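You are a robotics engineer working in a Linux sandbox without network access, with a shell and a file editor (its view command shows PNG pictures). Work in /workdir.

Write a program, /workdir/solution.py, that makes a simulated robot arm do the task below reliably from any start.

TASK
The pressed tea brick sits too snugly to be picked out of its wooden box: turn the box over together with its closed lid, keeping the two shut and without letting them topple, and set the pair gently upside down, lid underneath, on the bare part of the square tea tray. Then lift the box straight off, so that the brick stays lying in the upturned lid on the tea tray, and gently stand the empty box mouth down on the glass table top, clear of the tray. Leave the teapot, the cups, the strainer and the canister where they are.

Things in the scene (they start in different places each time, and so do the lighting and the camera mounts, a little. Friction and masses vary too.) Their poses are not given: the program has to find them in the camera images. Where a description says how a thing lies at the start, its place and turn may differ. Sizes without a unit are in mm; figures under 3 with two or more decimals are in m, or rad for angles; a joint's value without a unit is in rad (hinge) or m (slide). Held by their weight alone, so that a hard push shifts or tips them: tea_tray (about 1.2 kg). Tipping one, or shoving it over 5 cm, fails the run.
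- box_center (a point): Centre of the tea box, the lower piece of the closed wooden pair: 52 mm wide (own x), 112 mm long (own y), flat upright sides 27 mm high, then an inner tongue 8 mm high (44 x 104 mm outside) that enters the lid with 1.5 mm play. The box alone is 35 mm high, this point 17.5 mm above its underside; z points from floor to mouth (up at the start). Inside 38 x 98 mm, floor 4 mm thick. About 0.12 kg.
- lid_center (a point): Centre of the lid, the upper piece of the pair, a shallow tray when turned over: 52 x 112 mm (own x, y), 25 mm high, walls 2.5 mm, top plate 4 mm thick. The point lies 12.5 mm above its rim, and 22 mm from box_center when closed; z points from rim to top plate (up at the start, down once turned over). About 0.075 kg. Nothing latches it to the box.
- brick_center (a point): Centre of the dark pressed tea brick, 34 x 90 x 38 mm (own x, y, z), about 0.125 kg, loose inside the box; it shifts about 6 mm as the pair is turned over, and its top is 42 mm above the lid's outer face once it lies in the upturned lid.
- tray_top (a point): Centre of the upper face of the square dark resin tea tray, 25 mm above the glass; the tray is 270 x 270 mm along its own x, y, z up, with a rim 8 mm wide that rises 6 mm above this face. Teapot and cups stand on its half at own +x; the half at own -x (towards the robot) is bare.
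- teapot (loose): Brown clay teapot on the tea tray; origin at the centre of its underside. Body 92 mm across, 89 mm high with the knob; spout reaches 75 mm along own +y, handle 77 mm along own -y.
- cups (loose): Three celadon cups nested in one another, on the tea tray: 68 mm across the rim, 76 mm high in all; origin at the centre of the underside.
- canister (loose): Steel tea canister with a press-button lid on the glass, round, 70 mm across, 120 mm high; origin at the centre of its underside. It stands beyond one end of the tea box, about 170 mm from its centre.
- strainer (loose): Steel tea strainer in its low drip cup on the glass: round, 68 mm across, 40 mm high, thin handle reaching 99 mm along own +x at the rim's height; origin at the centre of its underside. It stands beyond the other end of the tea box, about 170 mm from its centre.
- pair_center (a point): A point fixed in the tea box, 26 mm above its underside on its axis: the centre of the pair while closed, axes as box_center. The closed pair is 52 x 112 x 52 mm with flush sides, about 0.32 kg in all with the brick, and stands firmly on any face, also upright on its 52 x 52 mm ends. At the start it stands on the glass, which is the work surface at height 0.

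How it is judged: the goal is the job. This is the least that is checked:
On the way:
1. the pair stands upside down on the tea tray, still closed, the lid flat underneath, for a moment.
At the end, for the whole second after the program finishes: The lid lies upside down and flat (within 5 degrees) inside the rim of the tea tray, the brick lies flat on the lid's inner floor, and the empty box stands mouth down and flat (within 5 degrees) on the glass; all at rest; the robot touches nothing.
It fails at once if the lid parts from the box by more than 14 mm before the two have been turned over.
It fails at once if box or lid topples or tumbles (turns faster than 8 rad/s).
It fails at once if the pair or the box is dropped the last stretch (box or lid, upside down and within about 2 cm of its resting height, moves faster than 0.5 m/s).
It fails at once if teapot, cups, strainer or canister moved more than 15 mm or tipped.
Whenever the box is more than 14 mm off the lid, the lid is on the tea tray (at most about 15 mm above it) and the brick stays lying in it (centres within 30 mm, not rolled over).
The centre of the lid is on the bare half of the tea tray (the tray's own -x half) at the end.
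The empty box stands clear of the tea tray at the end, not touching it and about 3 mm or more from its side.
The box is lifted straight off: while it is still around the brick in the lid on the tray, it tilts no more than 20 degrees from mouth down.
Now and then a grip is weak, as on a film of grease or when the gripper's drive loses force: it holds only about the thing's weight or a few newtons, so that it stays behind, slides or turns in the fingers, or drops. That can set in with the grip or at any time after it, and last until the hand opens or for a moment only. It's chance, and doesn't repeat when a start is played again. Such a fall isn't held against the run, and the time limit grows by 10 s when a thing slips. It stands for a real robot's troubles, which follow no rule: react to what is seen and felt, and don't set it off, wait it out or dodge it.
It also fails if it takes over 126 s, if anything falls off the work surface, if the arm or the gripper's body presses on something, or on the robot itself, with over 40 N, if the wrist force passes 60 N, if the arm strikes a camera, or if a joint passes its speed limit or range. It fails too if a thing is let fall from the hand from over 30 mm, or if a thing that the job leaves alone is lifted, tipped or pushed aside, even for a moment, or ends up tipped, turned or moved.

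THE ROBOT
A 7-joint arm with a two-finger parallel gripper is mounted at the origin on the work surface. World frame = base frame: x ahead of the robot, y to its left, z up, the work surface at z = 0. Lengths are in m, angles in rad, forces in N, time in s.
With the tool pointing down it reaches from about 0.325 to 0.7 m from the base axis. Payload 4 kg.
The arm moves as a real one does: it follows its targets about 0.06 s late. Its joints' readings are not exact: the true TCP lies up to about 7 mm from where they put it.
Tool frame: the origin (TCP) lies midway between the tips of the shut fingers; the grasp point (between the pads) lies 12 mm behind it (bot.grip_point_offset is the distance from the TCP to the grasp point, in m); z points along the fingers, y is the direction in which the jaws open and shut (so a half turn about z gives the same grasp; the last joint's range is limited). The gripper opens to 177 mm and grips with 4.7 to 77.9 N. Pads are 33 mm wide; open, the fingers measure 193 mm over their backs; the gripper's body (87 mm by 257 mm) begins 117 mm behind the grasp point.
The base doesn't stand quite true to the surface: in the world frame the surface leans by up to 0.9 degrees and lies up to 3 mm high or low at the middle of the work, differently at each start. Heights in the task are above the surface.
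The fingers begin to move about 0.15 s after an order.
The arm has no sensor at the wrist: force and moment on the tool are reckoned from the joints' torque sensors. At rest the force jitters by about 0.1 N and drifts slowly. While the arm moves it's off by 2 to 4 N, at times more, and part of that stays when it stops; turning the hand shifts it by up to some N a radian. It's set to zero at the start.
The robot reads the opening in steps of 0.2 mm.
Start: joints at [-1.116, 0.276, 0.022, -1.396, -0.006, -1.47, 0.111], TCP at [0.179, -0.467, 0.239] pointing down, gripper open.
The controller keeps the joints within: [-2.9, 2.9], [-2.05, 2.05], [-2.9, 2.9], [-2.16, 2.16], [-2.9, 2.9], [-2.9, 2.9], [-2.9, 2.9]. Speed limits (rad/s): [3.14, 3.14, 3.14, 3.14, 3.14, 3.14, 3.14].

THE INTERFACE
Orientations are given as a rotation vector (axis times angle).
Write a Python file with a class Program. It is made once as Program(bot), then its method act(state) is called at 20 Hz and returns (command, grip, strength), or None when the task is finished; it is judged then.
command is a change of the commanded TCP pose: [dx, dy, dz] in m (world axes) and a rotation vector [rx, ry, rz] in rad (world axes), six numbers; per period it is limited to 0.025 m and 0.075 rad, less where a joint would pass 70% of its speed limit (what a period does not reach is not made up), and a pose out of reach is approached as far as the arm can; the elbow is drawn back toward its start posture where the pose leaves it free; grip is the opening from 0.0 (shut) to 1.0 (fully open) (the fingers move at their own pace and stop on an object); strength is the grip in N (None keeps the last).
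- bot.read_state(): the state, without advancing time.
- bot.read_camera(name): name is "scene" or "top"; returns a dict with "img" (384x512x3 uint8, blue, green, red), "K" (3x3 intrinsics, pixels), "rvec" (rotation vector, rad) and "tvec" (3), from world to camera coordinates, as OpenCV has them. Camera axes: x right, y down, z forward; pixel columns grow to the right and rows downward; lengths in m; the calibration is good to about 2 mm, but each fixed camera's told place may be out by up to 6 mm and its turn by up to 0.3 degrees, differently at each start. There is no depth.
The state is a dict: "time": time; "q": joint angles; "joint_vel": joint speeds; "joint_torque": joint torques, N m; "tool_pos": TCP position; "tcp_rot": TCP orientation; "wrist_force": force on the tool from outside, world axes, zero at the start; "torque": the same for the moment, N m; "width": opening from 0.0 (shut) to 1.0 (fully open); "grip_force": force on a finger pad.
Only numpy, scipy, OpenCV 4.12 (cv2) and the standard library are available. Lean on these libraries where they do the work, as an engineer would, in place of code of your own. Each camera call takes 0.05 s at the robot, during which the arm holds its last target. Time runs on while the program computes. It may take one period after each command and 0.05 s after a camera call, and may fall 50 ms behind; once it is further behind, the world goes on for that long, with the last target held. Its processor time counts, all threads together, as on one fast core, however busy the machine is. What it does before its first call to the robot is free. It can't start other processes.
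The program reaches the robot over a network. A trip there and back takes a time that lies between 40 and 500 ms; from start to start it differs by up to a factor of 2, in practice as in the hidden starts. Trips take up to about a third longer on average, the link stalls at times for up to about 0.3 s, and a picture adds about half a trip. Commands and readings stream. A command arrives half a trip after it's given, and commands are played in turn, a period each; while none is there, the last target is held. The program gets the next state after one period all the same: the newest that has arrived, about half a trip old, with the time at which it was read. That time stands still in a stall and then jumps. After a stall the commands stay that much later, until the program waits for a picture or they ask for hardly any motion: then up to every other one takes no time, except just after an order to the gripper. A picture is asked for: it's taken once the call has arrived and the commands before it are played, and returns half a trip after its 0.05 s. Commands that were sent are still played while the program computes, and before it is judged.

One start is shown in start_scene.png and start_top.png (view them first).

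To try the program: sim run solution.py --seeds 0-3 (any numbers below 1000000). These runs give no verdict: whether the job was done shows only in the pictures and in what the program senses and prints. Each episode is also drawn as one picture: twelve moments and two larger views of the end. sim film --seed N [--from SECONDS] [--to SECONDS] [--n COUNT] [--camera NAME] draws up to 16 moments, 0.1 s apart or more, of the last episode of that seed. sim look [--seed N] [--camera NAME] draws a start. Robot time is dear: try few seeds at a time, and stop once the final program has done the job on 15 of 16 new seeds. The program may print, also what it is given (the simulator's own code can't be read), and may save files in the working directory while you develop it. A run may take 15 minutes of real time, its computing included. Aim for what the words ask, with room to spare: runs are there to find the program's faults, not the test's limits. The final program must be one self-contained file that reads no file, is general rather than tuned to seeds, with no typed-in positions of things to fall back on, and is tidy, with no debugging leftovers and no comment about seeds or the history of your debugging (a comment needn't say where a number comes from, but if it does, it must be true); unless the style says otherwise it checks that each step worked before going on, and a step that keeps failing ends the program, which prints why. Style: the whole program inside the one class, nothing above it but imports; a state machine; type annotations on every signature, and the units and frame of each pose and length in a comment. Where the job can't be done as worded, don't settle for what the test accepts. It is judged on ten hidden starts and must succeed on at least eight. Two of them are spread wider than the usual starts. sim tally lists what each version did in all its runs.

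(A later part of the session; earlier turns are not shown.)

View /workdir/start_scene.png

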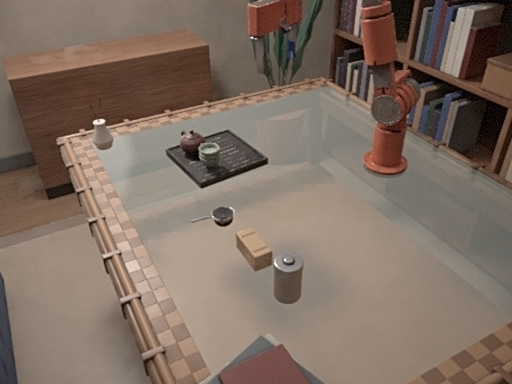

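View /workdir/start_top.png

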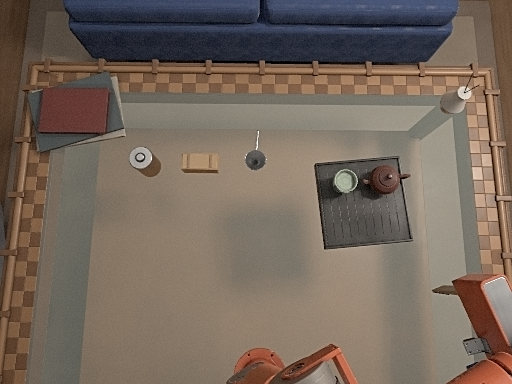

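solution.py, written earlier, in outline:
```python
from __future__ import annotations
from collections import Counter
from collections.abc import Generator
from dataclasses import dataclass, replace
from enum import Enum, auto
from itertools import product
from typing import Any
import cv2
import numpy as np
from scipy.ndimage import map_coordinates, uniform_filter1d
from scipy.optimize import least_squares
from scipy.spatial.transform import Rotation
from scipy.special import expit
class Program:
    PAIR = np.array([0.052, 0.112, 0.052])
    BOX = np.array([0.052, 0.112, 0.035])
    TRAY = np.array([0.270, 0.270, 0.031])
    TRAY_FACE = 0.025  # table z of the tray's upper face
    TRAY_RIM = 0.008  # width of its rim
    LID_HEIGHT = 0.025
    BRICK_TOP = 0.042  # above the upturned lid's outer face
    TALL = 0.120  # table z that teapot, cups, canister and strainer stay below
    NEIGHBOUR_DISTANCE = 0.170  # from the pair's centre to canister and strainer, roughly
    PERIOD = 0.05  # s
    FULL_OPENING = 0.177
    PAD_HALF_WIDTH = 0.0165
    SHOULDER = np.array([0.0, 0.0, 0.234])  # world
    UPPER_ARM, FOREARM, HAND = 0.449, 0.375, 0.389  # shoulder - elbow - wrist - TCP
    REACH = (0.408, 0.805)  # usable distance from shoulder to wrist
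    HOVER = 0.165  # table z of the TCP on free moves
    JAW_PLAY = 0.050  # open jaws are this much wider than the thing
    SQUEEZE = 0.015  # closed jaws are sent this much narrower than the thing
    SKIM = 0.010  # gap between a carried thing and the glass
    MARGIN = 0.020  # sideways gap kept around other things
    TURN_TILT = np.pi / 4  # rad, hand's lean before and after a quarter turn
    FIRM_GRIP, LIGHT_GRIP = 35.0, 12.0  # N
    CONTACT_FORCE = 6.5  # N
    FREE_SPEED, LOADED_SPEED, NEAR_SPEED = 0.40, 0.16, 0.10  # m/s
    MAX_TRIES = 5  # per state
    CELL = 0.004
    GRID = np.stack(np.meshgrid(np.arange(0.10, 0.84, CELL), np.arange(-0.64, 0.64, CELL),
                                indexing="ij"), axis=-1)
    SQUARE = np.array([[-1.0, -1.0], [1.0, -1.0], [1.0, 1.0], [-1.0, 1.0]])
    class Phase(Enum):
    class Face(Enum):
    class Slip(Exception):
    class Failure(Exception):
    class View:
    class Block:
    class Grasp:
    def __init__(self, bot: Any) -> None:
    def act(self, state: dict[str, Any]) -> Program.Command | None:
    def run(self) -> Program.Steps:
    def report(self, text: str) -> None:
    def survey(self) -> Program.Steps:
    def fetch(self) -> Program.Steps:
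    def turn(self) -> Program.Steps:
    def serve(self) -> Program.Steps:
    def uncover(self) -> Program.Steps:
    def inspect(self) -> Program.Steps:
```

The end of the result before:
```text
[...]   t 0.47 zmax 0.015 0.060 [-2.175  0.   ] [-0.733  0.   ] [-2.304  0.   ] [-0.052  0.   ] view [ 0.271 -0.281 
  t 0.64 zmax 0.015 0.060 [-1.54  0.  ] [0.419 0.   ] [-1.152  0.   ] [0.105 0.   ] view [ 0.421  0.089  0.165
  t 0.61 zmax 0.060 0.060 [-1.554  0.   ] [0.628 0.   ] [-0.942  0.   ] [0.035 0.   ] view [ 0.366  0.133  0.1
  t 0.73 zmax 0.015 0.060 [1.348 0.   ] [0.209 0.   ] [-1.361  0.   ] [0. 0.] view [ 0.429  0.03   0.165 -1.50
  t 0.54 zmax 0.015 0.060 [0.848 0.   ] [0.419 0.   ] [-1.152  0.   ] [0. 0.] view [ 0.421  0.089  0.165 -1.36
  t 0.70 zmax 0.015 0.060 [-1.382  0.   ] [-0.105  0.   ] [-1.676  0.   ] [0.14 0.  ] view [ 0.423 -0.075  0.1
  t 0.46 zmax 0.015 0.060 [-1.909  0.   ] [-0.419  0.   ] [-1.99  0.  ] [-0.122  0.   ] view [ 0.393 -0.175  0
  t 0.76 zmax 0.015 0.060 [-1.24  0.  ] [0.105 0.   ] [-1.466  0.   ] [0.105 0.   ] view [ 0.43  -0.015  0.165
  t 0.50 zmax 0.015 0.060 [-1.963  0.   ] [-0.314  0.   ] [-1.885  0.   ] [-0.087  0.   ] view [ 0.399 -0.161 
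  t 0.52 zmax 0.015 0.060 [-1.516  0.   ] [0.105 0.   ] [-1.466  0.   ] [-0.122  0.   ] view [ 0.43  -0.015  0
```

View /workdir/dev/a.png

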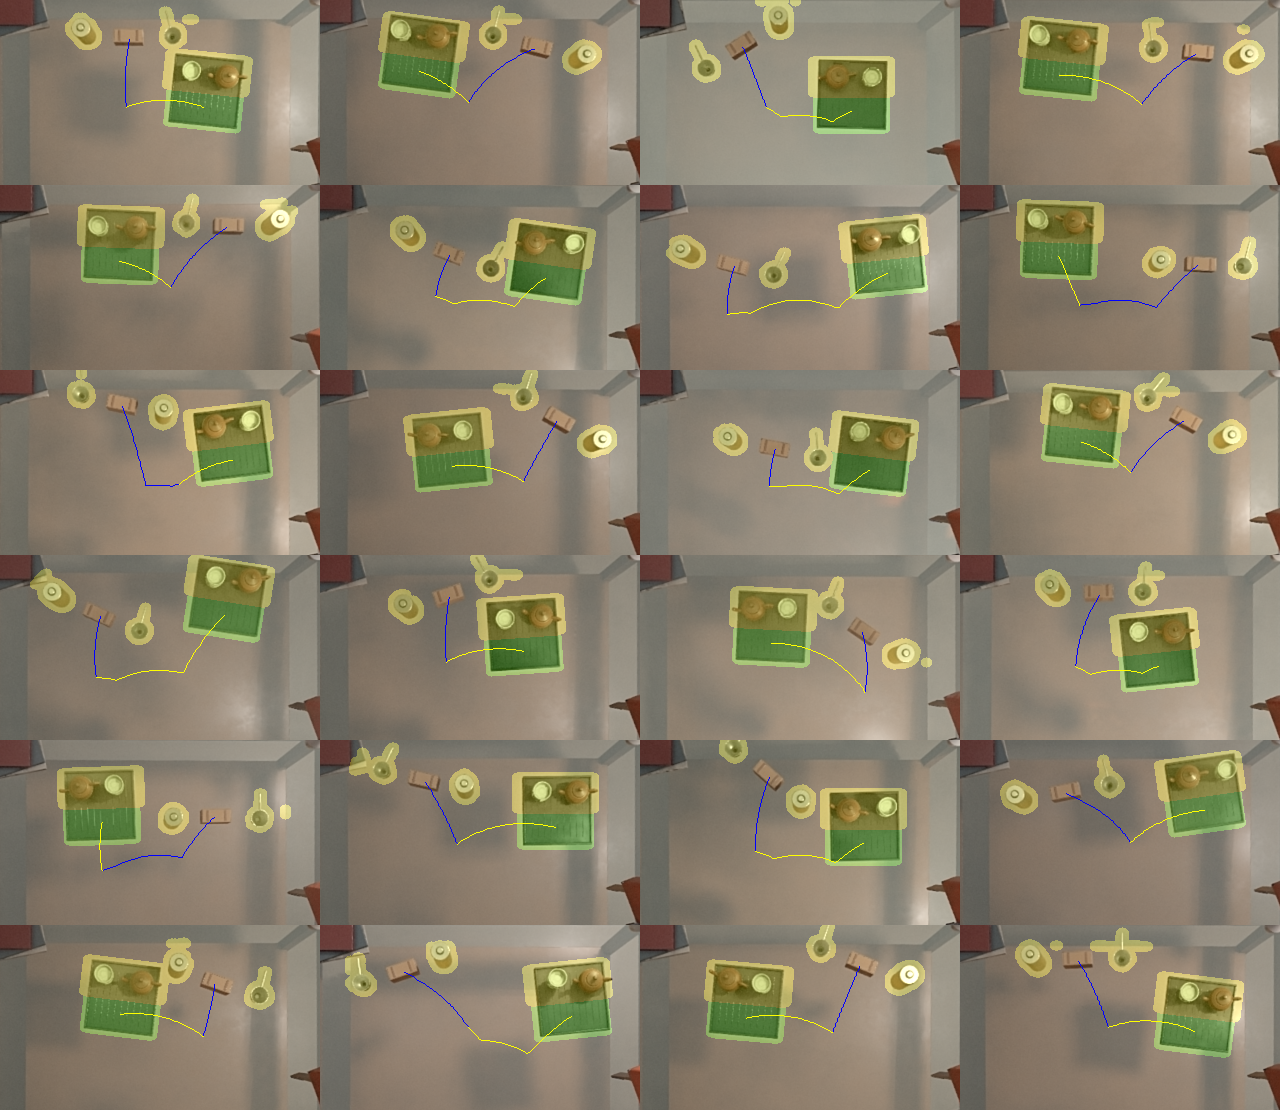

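```bash
cd /workdir && mkdir -p dev/logs && cat > dev/wrap_tail.py <<'EOF'


_Base = Program
import pickle as _pk, time as _tm
class _Bot:
    def __init__(s, bot, owner): s.b, s.o = bot, owner
    def read_camera(s, n):
        d = s.b.read_camera(n); s.o._imgs.append((s.o.state['time'], n, d, s.o.pose.copy(), None if s.o.block is None else s.o.block.place.copy(), s.o.bias.copy())); return d
class Program(_Base):
    def __init__(s, bot):
        s._log = []; s._imgs = []; s._name = '/workdir/dev/logs/%d.pkl' % _tm.time_ns(); s._saved = False
        _Base.__init__(s, _Bot(bot, s))
    def act(s, st):
        o = _Base.act(s, st); g = s.steps; names = []
        while g is not None and hasattr(g, 'gi_code'): names.append(g.gi_code.co_name); g = g.gi_yieldfrom
        s._log.append((st, o, s.pose.copy(), '/'.join(names[1:])))
        if o is None or (st['time'] > 124 and not s._saved):
            s._saved = True; _pk.dump((s._log, s._imgs), open(s._name, 'wb')); print('log', s._name)
        return o
EOF
cat > dev/go.sh <<'EOF'
cd /workdir; cat solution.py dev/wrap_tail.py > dev/wrapped.py; sim run dev/wrapped.py --seeds $1
EOF
time bash dev/go.sh 6-7
```

```text
seed 6: ran (80.46 s, 0.58 s of it while the program computed)
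  peaks (forces smoothed over 0.04 s; joint_speed as a share of its limit): {'wrist_N': 32.12, 'joint_speed': 0.58}
  printed:
       darkness [ 0.206 -0.016] 0.73
       0.3 s  pair at [ 0.666 -0.268 -0.023], tray at [ 0.596  0.156 -0.035], turning spot [ 0.428 -0.045  1.466]
       blocked
       darkness [ 0.238 -0.036] 0.79
      21.2 s  pair lid up at [ 0.416 -0.044  1.461]
       rises 31 [2.5  2.5  2.5  2.75] 2.521054354899917
       darkness [-0.004  0.018] 0.8
      36.2 s  pair on its side at [ 0.416 -0.045  1.45 ]
       rises 33 [2.25 2.5  2.5  2.75] 2.520121281912566
       darkness [0.004 0.152] 0.78
      51.8 s  pair upside down at [ 0.415 -0.047  1.437]
       rises 32 [2.25 2.25 2.25 2.5 ] 2.5189081437615357
       darkness [0.005 0.186] 0.66
      66.0 s  pair upside down at [ 0.537  0.165 -0.044]
       darkness [-0.001  0.147] 0.79
      78.9 s  box upside down at [ 0.4    0.16  -0.055]
       brick 0.0 -0.4982991 0.25025046
      78.9 s  stopped in INSPECT: the brick is not seen lying in the lid
    log /workdir/dev/logs/1799215648113693483.pkl
seed 7: ran (97.8 s, 0.56 s of it while the program computed)
  peaks (forces smoothed over 0.04 s; joint_speed as a share of its limit): {'wrist_N': 27.94, 'joint_speed': 0.5}
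  printed:
       darkness [ 0.227 -0.037] 0.8
       0.4 s  pair at [ 0.513  0.26  -0.248], tray at [ 0.548 -0.344  0.105], turning spot [0.32  0.288 2.304]
       blocked
       darkness [ 0.23  -0.023] 0.85
      25.7 s  pair lid up at [ 0.32   0.288 -0.841]
       rises 30 [1.175 2.75  2.75  3.275] 2.745419183015258
       darkness [-0.003  0.028] 0.86
      44.1 s  pair on its side at [ 0.32   0.287 -0.845]
       rises 26 [1.   2.5  2.75 3.  ] 2.745193115288515
       darkness [0.005 0.177] 0.84
      61.6 s  pair upside down at [ 0.321  0.287 -0.838]
       rises 22 [0.825 2.25  2.5   2.75 ] 2.745020494478638
       darkness [0.015 0.178] 0.65
      79.6 s  pair upside down at [ 0.48  -0.343  0.095]
       darkness [0.01  0.153] 0.73
      96.1 s  box upside down at [ 0.341 -0.34   0.095]
       brick 9.2195165e-05 -0.3366693 0.3953144
      96.1 s  done: the brick lies in the lid on the tray, the box stands on the glass
    log /workdir/dev/logs/1799215647948849180.pkl
seed 6 drawn, picture: /workdir/pics/film_28_6.png
seed 7 drawn, picture: /workdir/pics/film_28_7.png
2 run

real	1m46.007s
user	0m0.048s
sys	0m0.009s
```

View /workdir/pics/film_28_6.png

```bash
cd /workdir && cat > dev/tl.py <<'EOF'
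import pickle,sys,numpy as np,itertools,cv2
import matplotlib
EOF
python3 dev/tl.py 2>&1 | tail -1; cat > dev/tl.py <<'EOF'
import pickle,sys,numpy as np,itertools,cv2
np.set_printoptions(precision=4,suppress=True,linewidth=200)
log,imgs=pickle.load(open(sys.argv[1],'rb'))
i=0
for k,g in itertools.groupby(log,key=lambda l:l[3]):
    g=list(g); i+=len(g); t1=log[min(i,len(log)-1)][0]['time']; F=np.array([l[0]['wrist_force'][2] for l in g]); st=g[-1][0]
    print('%6.1f %4.1f %-48s Fz %5.1f..%5.1f  z %.4f lag %5.1f  w %.1f gf %.1f'%(g[0][0]['time'],t1-g[0][0]['time'],k,F.min(),F.max(),g[-1][2][2],(st['tool_pos'][2]-g[-1][2][2])*1e3,st['width']*177,st['grip_force']))
EOF
python3 dev/tl.py dev/logs/1799215647948849180.pkl
```

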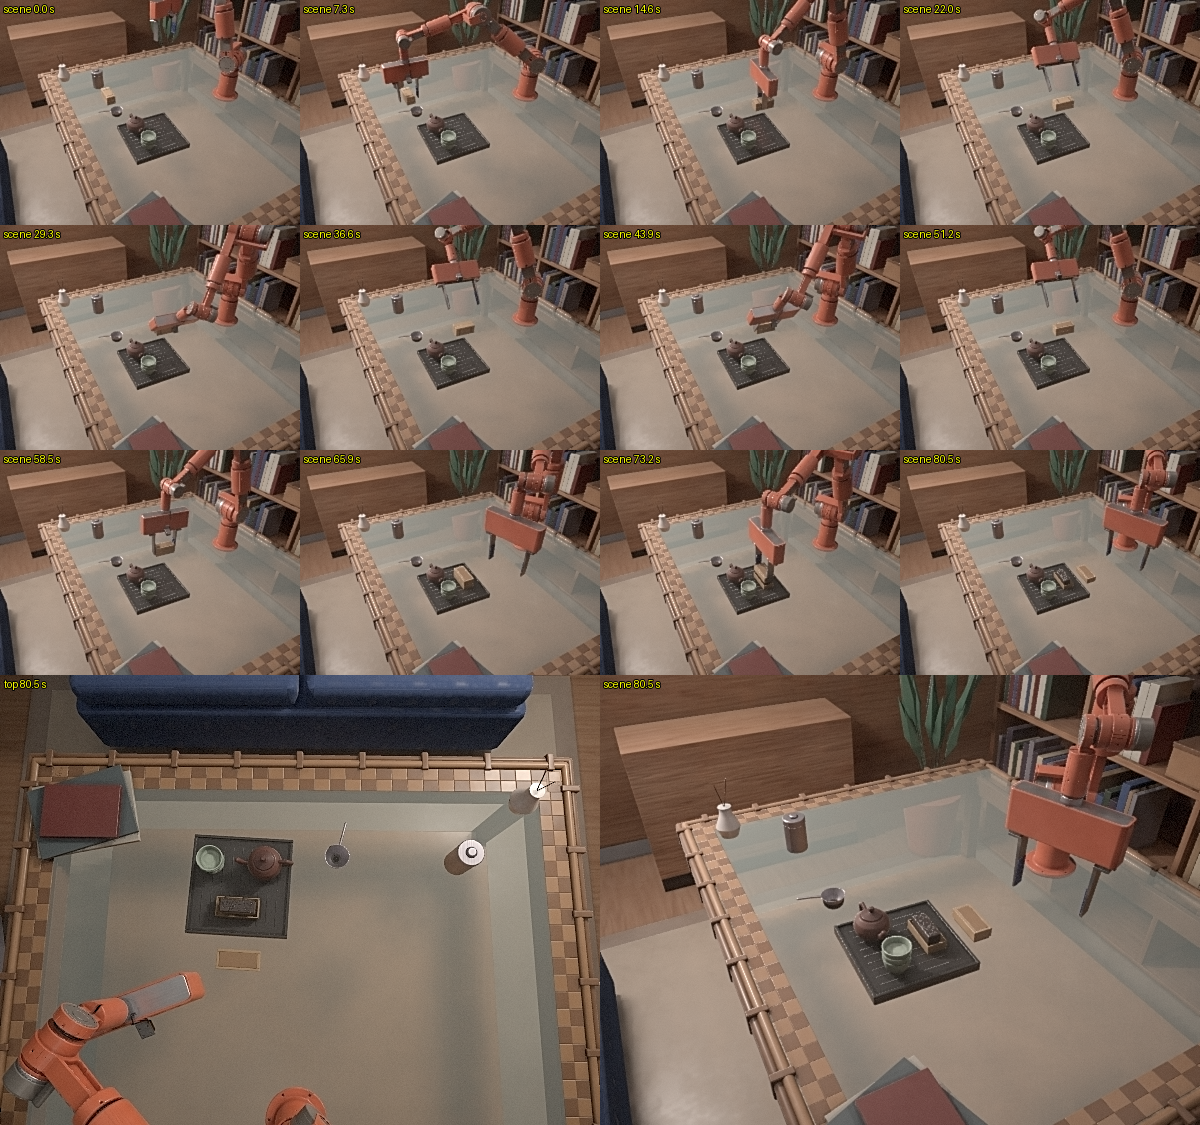

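```text
ModuleNotFoundError: No module named 'matplotlib'
   0.0  0.4 survey                                           Fz   0.0..  0.0  z 0.2349 lag   0.0  w 177.0 gf 0.0
   0.4  3.0 fetch/transfer/pick/travel/glide                 Fz  -2.2..  2.4  z 0.0770 lag  96.8  w 102.1 gf 0.0
   3.4  4.9 fetch/transfer/pick/travel/settle                Fz  -2.3..  3.4  z 0.0770 lag   1.5  w 102.1 gf 0.0
   8.3  0.9 fetch/transfer/pick/touch_down/glide             Fz  -2.0..  1.5  z 0.0130 lag  41.1  w 102.1 gf 0.0
   9.2  2.0 fetch/transfer/pick/touch_down                   Fz  -1.5..  4.2  z -0.0015 lag   5.3  w 102.1 gf 2.1
  11.2  0.2 fetch/transfer/pick/glide                        Fz   8.1.. 12.3  z 0.0087 lag  -5.1  w 101.9 gf 6.2
  11.4  0.8 fetch/transfer/pick/close_on/move_jaws           Fz  -1.0.. 26.2  z 0.0087 lag  -4.0  w 102.1 gf 0.0
  12.2  0.7 fetch/transfer/pick/close_on                     Fz  -1.3..  0.2  z 0.0087 lag  -0.1  w 54.5 gf 0.0
  12.8  1.2 fetch/transfer/pick/glide                        Fz  -2.6.. -1.0  z 0.0187 lag  -9.7  w 51.8 gf 35.0
  14.0  0.1 fetch/transfer/pick/hold                         Fz  -3.8.. -3.1  z 0.0187 lag  -9.4  w 51.8 gf 35.0
  14.1  0.7 fetch/transfer/pick                              Fz  -4.7.. -4.7  z 0.0187 lag  -9.0  w 51.8 gf 35.0
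  14.8  1.7 fetch/transfer/glide                             Fz  -5.5.. -1.7  z 0.0187 lag   1.3  w 51.8 gf 35.0
  16.5  0.5 fetch/transfer/set_down/settle                   Fz  -4.2.. -1.6  z 0.0187 lag   1.1  w 51.8 gf 35.0
  17.0  0.1 fetch/transfer/set_down/touch_down/glide         Fz  -5.0.. -3.7  z 0.0148 lag   4.7  w 51.8 gf 35.0
  17.1  2.0 fetch/transfer/set_down/touch_down               Fz  -4.8.. -1.6  z 0.0053 lag   3.0  w 51.8 gf 12.0
  19.1  0.1 fetch/transfer/set_down/glide                    Fz   3.9..  8.5  z 0.0082 lag  -0.3  w 51.8 gf 12.0
  19.2  0.5 fetch/transfer/set_down/release/move_jaws        Fz   8.5.. 14.7  z 0.0082 lag  -0.6  w 52.0 gf 12.0
  19.7  0.2 fetch/transfer/set_down/release/hold             Fz   7.8..  8.3  z 0.0082 lag  -0.6  w 52.0 gf 12.0
  19.9  2.4 inspect/travel/glide                             Fz  -3.2..  2.1  z 0.1687 lag   1.5  w 102.1 gf 0.0
  22.3  2.8 inspect/travel/settle                            Fz  -3.0..  1.2  z 0.1687 lag   0.0  w 102.1 gf 0.0
  25.1  0.7 inspect                                          Fz  -2.4.. -2.4  z 0.1687 lag   0.0  w 102.1 gf 0.0
  25.7  1.0 turn/pick/travel/glide                           Fz  -2.6..  0.5  z 0.0923 lag  73.9  w 159.0 gf 0.0
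  26.7  0.6 turn/pick/travel/settle                          Fz  -3.2..  2.0  z 0.0923 lag   0.4  w 161.9 gf 0.0
  27.3  1.1 turn/pick/touch_down/glide                       Fz  -1.6..  1.6  z 0.0215 lag  29.0  w 161.9 gf 0.0
  28.4  1.7 turn/pick/touch_down                             Fz  -2.0..  6.5  z 0.0097 lag   4.1  w 161.9 gf 3.2
  30.1  0.2 turn/pick/glide                                  Fz   9.3.. 15.1  z 0.0226 lag  -9.2  w 161.9 gf 7.1
  30.3  0.8 turn/pick/close_on/move_jaws                     Fz  -2.2.. 15.8  z 0.0226 lag  -0.7  w 150.9 gf 0.0
  31.1  0.4 turn/pick/close_on                               Fz  -2.4.. -0.9  z 0.0226 lag  -0.1  w 113.8 gf 0.1
  31.5  1.0 turn/pick/glide                                  Fz  -2.3.. -1.7  z 0.0326 lag -10.1  w 111.6 gf 34.9
  32.5  0.1 turn/pick/hold                                   Fz  -4.4.. -3.2  z 0.0326 lag  -9.7  w 111.6 gf 34.9
  32.6  0.6 turn/pick                                        Fz  -3.6.. -3.6  z 0.0326 lag  -8.5  w 111.6 gf 34.9
  33.2  2.1 turn/glide                                       Fz  -5.5..  0.8  z 0.0326 lag   4.7  w 111.6 gf 34.9
  35.3  0.6 turn/set_down/settle                             Fz  -4.4.. -1.9  z 0.0326 lag  -0.2  w 111.6 gf 34.9
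  35.9  0.2 turn/set_down/touch_down/glide                   Fz  -5.5.. -3.6  z 0.0266 lag   6.2  w 111.6 gf 34.9
  36.1  1.9 turn/set_down/touch_down                         Fz  -5.3..  2.7  z 0.0150 lag   4.1  w 111.8 gf 12.0
  38.0  0.2 turn/set_down/glide                              Fz  -0.6..  7.0  z 0.0189 lag  -2.5  w 111.8 gf 7.9
  38.2  0.4 turn/set_down/release/move_jaws                  Fz  -2.8..  1.0  z 0.0189 lag  -3.8  w 111.8 gf 6.5
  38.7  0.2 turn/set_down/release/hold                       Fz  -1.7.. -0.4  z 0.0189 lag  -2.0  w 111.8 gf 12.0
  38.9  1.9 inspect/travel/glide                             Fz  -3.8..  2.0  z 0.1669 lag   2.8  w 161.9 gf 0.0
  40.8  2.6 inspect/travel/settle                            Fz  -2.6..  1.4  z 0.1669 lag   0.0  w 161.9 gf 0.0
  43.4  0.8 inspect                                          Fz  -2.4.. -2.4  z 0.1669 lag   0.0  w 161.9 gf 0.0
  44.1  0.9 turn/pick/travel/glide                           Fz  -3.1..  1.8  z 0.0906 lag  70.0  w 161.9 gf 0.0
  45.0  0.5 turn/pick/travel/settle                          Fz  -2.7..  3.5  z 0.0906 lag   0.8  w 161.9 gf 0.0
  45.6  1.1 turn/pick/touch_down/glide                       Fz  -2.1..  1.1  z 0.0166 lag  27.7  w 161.9 gf 0.0
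  46.6  1.0 turn/pick/touch_down                             Fz  -1.5..  1.9  z 0.0099 lag   4.1  w 161.9 gf 1.6
  47.7  0.2 turn/pick/glide                                  Fz   4.7..  5.8  z 0.0227 lag  -9.0  w 161.9 gf 3.4
  47.9  0.8 turn/pick/close_on/move_jaws                     Fz  -2.1.. 11.6  z 0.0227 lag  -0.6  w 148.5 gf 0.0
  48.7  0.4 turn/pick/close_on                               Fz  -0.2..  1.1  z 0.0227 lag  -0.0  w 113.8 gf 0.0
  49.1  1.1 turn/pick/glide                                  Fz  -0.6.. -0.2  z 0.0327 lag -10.0  w 111.8 gf 34.9
  50.2  0.1 turn/pick/hold                                   Fz  -1.3.. -0.5  z 0.0327 lag -10.0  w 111.8 gf 34.9
  50.3  0.6 turn/pick                                        Fz  -3.3.. -3.3  z 0.0327 lag  -9.6  w 111.8 gf 34.9
  50.9  2.1 turn/glide                                       Fz  -5.5.. -1.1  z 0.0327 lag   4.8  w 111.8 gf 34.9
  52.9  0.6 turn/set_down/settle                             Fz  -4.8.. -2.6  z 0.0327 lag  -0.3  w 111.8 gf 34.9
  53.6  0.2 turn/set_down/touch_down/glide                   Fz  -3.1.. -2.5  z 0.0267 lag   6.2  w 111.8 gf 34.9
  53.7  2.0 turn/set_down/touch_down                         Fz  -6.7..  2.1  z 0.0140 lag   4.1  w 112.0 gf 12.0
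  55.8  0.2 turn/set_down/glide                              Fz   3.9..  7.0  z 0.0180 lag  -0.2  w 112.0 gf 12.0
  56.0  0.5 turn/set_down/release/move_jaws                  Fz   7.5.. 10.1  z 0.0180 lag  -0.3  w 111.8 gf 12.0
  56.4  0.2 turn/set_down/release/hold                       Fz   6.8..  7.7  z 0.0180 lag  -0.3  w 111.8 gf 12.0
  56.6  2.0 inspect/travel/glide                             Fz  -4.2..  6.2  z 0.1670 lag   2.4  w 161.9 gf 0.0
  58.6  2.3 inspect/travel/settle                            Fz  -1.8..  1.2  z 0.1670 lag  -0.0  w 161.9 gf 0.0
  60.9  0.7 inspect                                          Fz  -0.0.. -0.0  z 0.1670 lag   0.0  w 161.9 gf 0.0
  61.6  1.3 serve/transfer/pick/travel/glide                 Fz  -2.5..  2.1  z 0.0790 lag  83.7  w 161.9 gf 0.0
  62.9  0.6 serve/transfer/pick/travel/settle                Fz  -2.4..  3.4  z 0.0790 lag   1.3  w 161.9 gf 0.0
  63.5  1.1 serve/transfer/pick/touch_down/glide             Fz  -1.7..  1.5  z 0.0051 lag  32.2  w 161.9 gf 0.0
  64.5  0.8 serve/transfer/pick/touch_down                   Fz  -1.7..  3.0  z 0.0015 lag   3.0  w 161.9 gf 1.1
  65.3  0.2 serve/transfer/pick/glide                        Fz   9.0.. 24.4  z 0.0094 lag  -5.1  w 161.9 gf 12.2
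  65.6  0.7 serve/transfer/pick/close_on/move_jaws           Fz  -2.6.. 27.1  z 0.0094 lag  -1.1  w 152.2 gf 0.0
  66.3  0.4 serve/transfer/pick/close_on                     Fz  -2.7.. -0.4  z 0.0094 lag   0.3  w 115.5 gf 0.3
  66.7  1.0 serve/transfer/pick/glide                        Fz  -2.0..  1.0  z 0.0194 lag  -9.6  w 111.6 gf 35.0
  67.7  0.1 serve/transfer/pick/hold                         Fz  -1.5..  1.5  z 0.0194 lag  -9.6  w 111.6 gf 35.0
  67.8  0.7 serve/transfer/pick                              Fz  -4.3.. -4.3  z 0.0194 lag  -9.4  w 111.6 gf 34.9
  68.4  4.8 serve/transfer/glide                             Fz  -5.3.. -1.7  z 0.0637 lag   1.7  w 111.6 gf 34.9
  73.3  0.5 serve/transfer/set_down/settle                   Fz  -5.6.. -3.1  z 0.0637 lag   0.8  w 111.6 gf 34.9
  73.8  0.3 serve/transfer/set_down/touch_down/glide         Fz  -3.9.. -3.0  z 0.0463 lag  17.6  w 111.6 gf 34.9
  74.1  1.9 serve/transfer/set_down/touch_down               Fz  -4.2..  2.2  z 0.0295 lag   5.6  w 111.8 gf 12.0
  76.0  0.2 serve/transfer/set_down/glide                    Fz   2.9.. 13.6  z 0.0349 lag  -0.6  w 111.8 gf 12.0
  76.2  0.5 serve/transfer/set_down/release/move_jaws        Fz   8.2.. 17.0  z 0.0349 lag  -1.4  w 111.8 gf 12.0
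  76.7  0.2 serve/transfer/set_down/release/hold             Fz   8.6..  9.5  z 0.0349 lag  -1.5  w 111.8 gf 12.0
  76.9  1.2 inspect/travel/glide                             Fz  -3.9..  2.8  z 0.1687 lag   2.6  w 161.9 gf 0.0
  78.0  0.9 inspect/travel/settle                            Fz  -1.8..  1.6  z 0.1687 lag  -0.1  w 161.9 gf 0.0
  78.9  0.7 inspect                                          Fz  -1.1.. -1.1  z 0.1687 lag  -0.1  w 161.9 gf 0.0
  79.6  1.1 uncover/transfer/pick/travel/glide               Fz  -1.8..  0.7  z 0.1057 lag  62.9  w 161.9 gf 0.0
  80.7  0.7 uncover/transfer/pick/travel/settle              Fz  -1.7..  1.9  z 0.1057 lag   1.2  w 161.9 gf 0.0
  81.4  0.9 uncover/transfer/pick/touch_down/glide           Fz  -1.6..  1.6  z 0.0413 lag  34.9  w 161.9 gf 0.0
  82.4  2.7 uncover/transfer/pick/touch_down                 Fz  -1.1..  5.4  z 0.0161 lag   5.6  w 161.9 gf 2.9
  85.0  0.7 uncover/transfer/pick/glide                      Fz  -0.3.. 28.3  z 0.0526 lag -30.3  w 161.9 gf 0.0
  85.7  0.8 uncover/transfer/pick/close_on/move_jaws         Fz  -3.5..  0.3  z 0.0526 lag  -0.3  w 147.8 gf 0.0
  86.5  0.4 uncover/transfer/pick/close_on                   Fz  -1.2.. -0.1  z 0.0526 lag  -0.0  w 118.2 gf 0.0
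  86.9  1.0 uncover/transfer/pick/glide                      Fz  -1.8.. -0.3  z 0.0626 lag -10.0  w 111.6 gf 35.0
  87.9  0.1 uncover/transfer/pick/hold                       Fz  -1.8.. -1.5  z 0.0626 lag  -9.9  w 111.6 gf 35.0
  88.0  0.6 uncover/transfer/pick                            Fz  -2.1.. -2.1  z 0.0626 lag  -8.9  w 111.6 gf 35.0
  88.6  1.8 uncover/transfer/glide                           Fz  -2.9..  0.8  z 0.0393 lag  27.2  w 111.6 gf 35.0
  90.3  0.5 uncover/transfer/set_down/settle                 Fz  -2.5..  0.3  z 0.0393 lag   1.3  w 111.6 gf 35.0
  90.8  0.3 uncover/transfer/set_down/touch_down/glide       Fz  -2.8.. -1.4  z 0.0158 lag  23.8  w 111.6 gf 35.0
  91.1  1.6 uncover/transfer/set_down/touch_down             Fz  -2.7..  0.6  z 0.0062 lag   3.7  w 111.8 gf 12.0
  92.7  0.2 uncover/transfer/set_down/glide                  Fz   5.9.. 10.9  z 0.0098 lag  -0.1  w 111.8 gf 12.0
  92.9  0.5 uncover/transfer/set_down/release/move_jaws      Fz  11.1.. 20.9  z 0.0098 lag  -0.7  w 111.8 gf 12.0
  93.3  0.2 uncover/transfer/set_down/release/hold           Fz  12.4.. 12.6  z 0.0098 lag  -0.7  w 111.8 gf 12.0
  93.5  1.1 inspect/travel/glide                             Fz  -4.8..  4.2  z 0.1616 lag  -6.3  w 161.9 gf 0.0
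  94.6  0.8 inspect/travel/settle                            Fz  -2.2..  1.5  z 0.1616 lag  -0.0  w 161.9 gf 0.0
  95.5  0.7 inspect                                          Fz  -1.1.. -1.1  z 0.1616 lag  -0.0  w 161.9 gf 0.0
  96.1  0.0                                                  Fz   0.2..  0.2  z 0.1616 lag  -0.0  w 161.9 gf 0.0
```

```bash
cd /workdir && cat > dev/fin.py <<'EOF'
import pickle,sys,glob,numpy as np,cv2
sys.path.insert(0,'/workdir')
from solution import Program
class Bot:
    def read_camera(s,n): return s.d
b=Bot();P=Program(b);rows=[]
for f in sorted(glob.glob('dev/logs/*.pkl'))[-int(sys.argv[1]):]:
    log,imgs=pickle.load(open(f,'rb')); tops=[i for i in imgs if i[1]=='top']; r=[]
    b.d=tops[-1][2]; v=P.take_view('top'); lid=tops[-1][4]; c=tuple(P.pixels(v,np.r_[lid[:2]-tops[-1][5],.05]))
    for im in (b.d['img'],cv2.cvtColor((v.wood*255).astype(np.uint8),cv2.COLOR_GRAY2BGR),cv2.cvtColor(np.clip(v.yellow*600+128,0,255).astype(np.uint8),cv2.COLOR_GRAY2BGR)):
        r.append(cv2.resize(cv2.getRectSubPix(im,(64,48),c),(400,300),interpolation=cv2.INTER_CUBIC))
    rows.append(np.hstack(r))
cv2.imwrite('dev/a.png',np.vstack(rows))
EOF
python3 dev/fin.py 2; python3 - <<'EOF'
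import pickle,numpy as np
np.set_printoptions(precision=2,suppress=True,linewidth=200)
log,_=pickle.load(open('/workdir/dev/logs/1799215647948849180.pkl','rb'))
for st,o,p,n in log:
    if 37.4<st['time']<39.3 or 64.8<st['time']<65.9: print('%.2f'%st['time'],n.split('/')[-1],'%.1f %.1f'%(p[2]*1e3,st['tool_pos'][2]*1e3),st['wrist_force'],'%.1f %.1f'%(st['width']*177,st['grip_force']))
EOF
```

View /workdir/dev/a.png

```text
37.41 touch_down 18.2 22.3 [ 0.42  0.76 -2.8 ] 111.8 12.0
37.43 touch_down 18.0 22.1 [ 0.43  0.95 -2.72] 111.8 12.0
37.48 touch_down 17.5 21.6 [-0.82  1.56 -3.3 ] 111.8 12.0
37.57 touch_down 16.9 20.5 [-0.33  2.   -5.32] 111.8 12.0
37.60 touch_down 16.3 20.1 [ 0.27  0.2  -5.13] 111.8 12.0
37.65 touch_down 15.7 19.5 [-0.17  0.92 -5.15] 111.8 12.0
37.71 touch_down 15.2 19.4 [ 0.04  1.12 -2.01] 111.8 12.0
37.75 touch_down 15.2 19.4 [-0.31  1.7  -1.14] 111.8 12.0
37.80 touch_down 15.2 19.3 [-0.49  1.54 -0.78] 111.8 12.0
37.86 touch_down 15.1 19.3 [-1.13  1.   -0.08] 111.8 12.0
37.88 touch_down 15.1 19.2 [-0.32  0.15  0.24] 111.8 12.0
37.91 touch_down 15.0 19.2 [-0.58  0.73  0.48] 111.8 12.0
37.96 touch_down 15.0 19.1 [-1.31  1.11  2.68] 111.8 12.0
38.03 glide 16.3 18.9 [-0.95  0.83  7.  ] 111.8 12.0
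38.08 glide 17.6 18.8 [-0.59  1.96  6.95] 111.8 12.0
38.16 glide 18.9 16.4 [-4.29  1.47 -0.56] 111.8 7.9
38.21 move_jaws 18.9 15.5 [-0.98  0.61  0.25] 111.8 6.6
38.26 move_jaws 18.9 15.3 [-0.54  1.64 -0.08] 111.8 6.5
38.30 move_jaws 18.9 15.2 [-0.57  1.91  0.57] 111.8 6.5
38.36 move_jaws 18.9 15.0 [-1.09  1.58  1.01] 111.8 6.5
38.41 move_jaws 18.9 14.9 [-1.48  1.42  0.22] 111.8 6.5
38.45 move_jaws 18.9 14.8 [-1.56  0.96  0.41] 111.8 6.5
38.50 move_jaws 18.9 14.8 [-1.21  0.27 -0.38] 111.8 6.5
38.55 move_jaws 18.9 14.8 [-1.01  1.18 -0.6 ] 111.8 6.5
38.61 move_jaws 18.9 15.1 [-0.43  2.74 -2.77] 111.8 6.5
38.66 hold 18.9 16.3 [ 1.35  2.46 -1.01] 111.8 6.5
38.71 hold 18.9 16.7 [ 1.31  1.67 -0.43] 111.8 6.5
38.76 hold 18.9 16.9 [ 1.27  1.18 -0.69] 111.8 12.0
38.82 hold 18.9 16.9 [ 0.95  0.75 -1.7 ] 111.8 12.0
38.86 glide 21.8 17.0 [ 0.1   2.12 -0.98] 112.0 0.5
38.89 glide 27.5 17.8 [-0.12  2.07 -0.87] 114.7 0.0
38.96 glide 36.1 18.4 [ 0.18  2.32 -2.12] 122.3 0.0
39.02 glide 47.5 18.6 [ 1.46  2.07 -2.1 ] 130.3 0.0
39.07 glide 61.8 18.8 [ 0.8   1.82 -2.25] 137.3 0.0
39.11 glide 78.9 18.9 [ 1.16  1.49 -1.75] 143.4 0.0
39.16 glide 98.9 19.0 [ 0.76  1.43 -0.65] 150.5 0.0
39.22 glide 117.2 19.1 [-0.36  0.89 -0.66] 158.3 0.0
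39.23 glide 132.6 19.1 [-0.34  0.89 -0.74] 159.4 0.0
39.28 glide 145.2 19.2 [ 0.28  0.47 -1.78] 161.0 0.0
64.87 touch_down 4.3 6.1 [ 0.48  0.16 -1.45] 161.9 0.0
64.92 touch_down 3.7 5.3 [ 0.57  0.87 -1.35] 161.9 0.0
64.95 touch_down 3.1 5.0 [ 0.51 -0.06 -0.62] 161.9 0.0
65.02 touch_down 2.5 4.9 [ 0.77 -0.26  0.63] 161.9 0.0
65.07 touch_down 1.9 4.8 [ 1.15 -1.46  0.47] 161.9 0.0
65.08 touch_down 1.8 4.7 [ 0.67 -1.06  0.24] 161.9 0.0
65.13 touch_down 1.6 4.6 [ 1.08 -0.96  0.22] 161.9 0.0
65.20 touch_down 1.5 4.5 [ 1.9  -0.23  2.09] 161.9 0.6
65.23 touch_down 1.5 4.5 [ 1.76 -0.17  1.82] 161.9 0.7
65.28 touch_down 1.5 4.4 [ 1.44 -0.46  3.03] 161.9 1.1
65.35 glide 3.1 4.4 [-0.98 -1.94  8.98] 161.9 4.5
65.40 glide 5.8 4.4 [-1.56 -3.04 12.9 ] 161.9 6.5
65.46 glide 8.4 4.3 [-4.37 -4.48 19.85] 161.9 9.7
65.51 glide 9.4 4.2 [-6.09 -5.79 24.43] 161.9 12.2
65.56 move_jaws 9.4 4.2 [-6.65 -6.57 25.94] 161.9 13.0
65.61 move_jaws 9.4 4.2 [-7.15 -6.92 26.39] 161.9 13.1
65.66 move_jaws 9.4 4.2 [-7.44 -7.13 26.84] 161.9 13.5
65.68 move_jaws 9.4 4.2 [-7.65 -7.09 27.11] 161.9 13.5
65.73 move_jaws 9.4 4.2 [-7.57 -7.03 27.07] 161.9 13.5
65.80 move_jaws 9.4 4.2 [-6.79 -6.46 22.78] 161.9 11.4
65.85 move_jaws 9.4 4.4 [-1.69 -3.36 10.33] 161.9 5.4
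```

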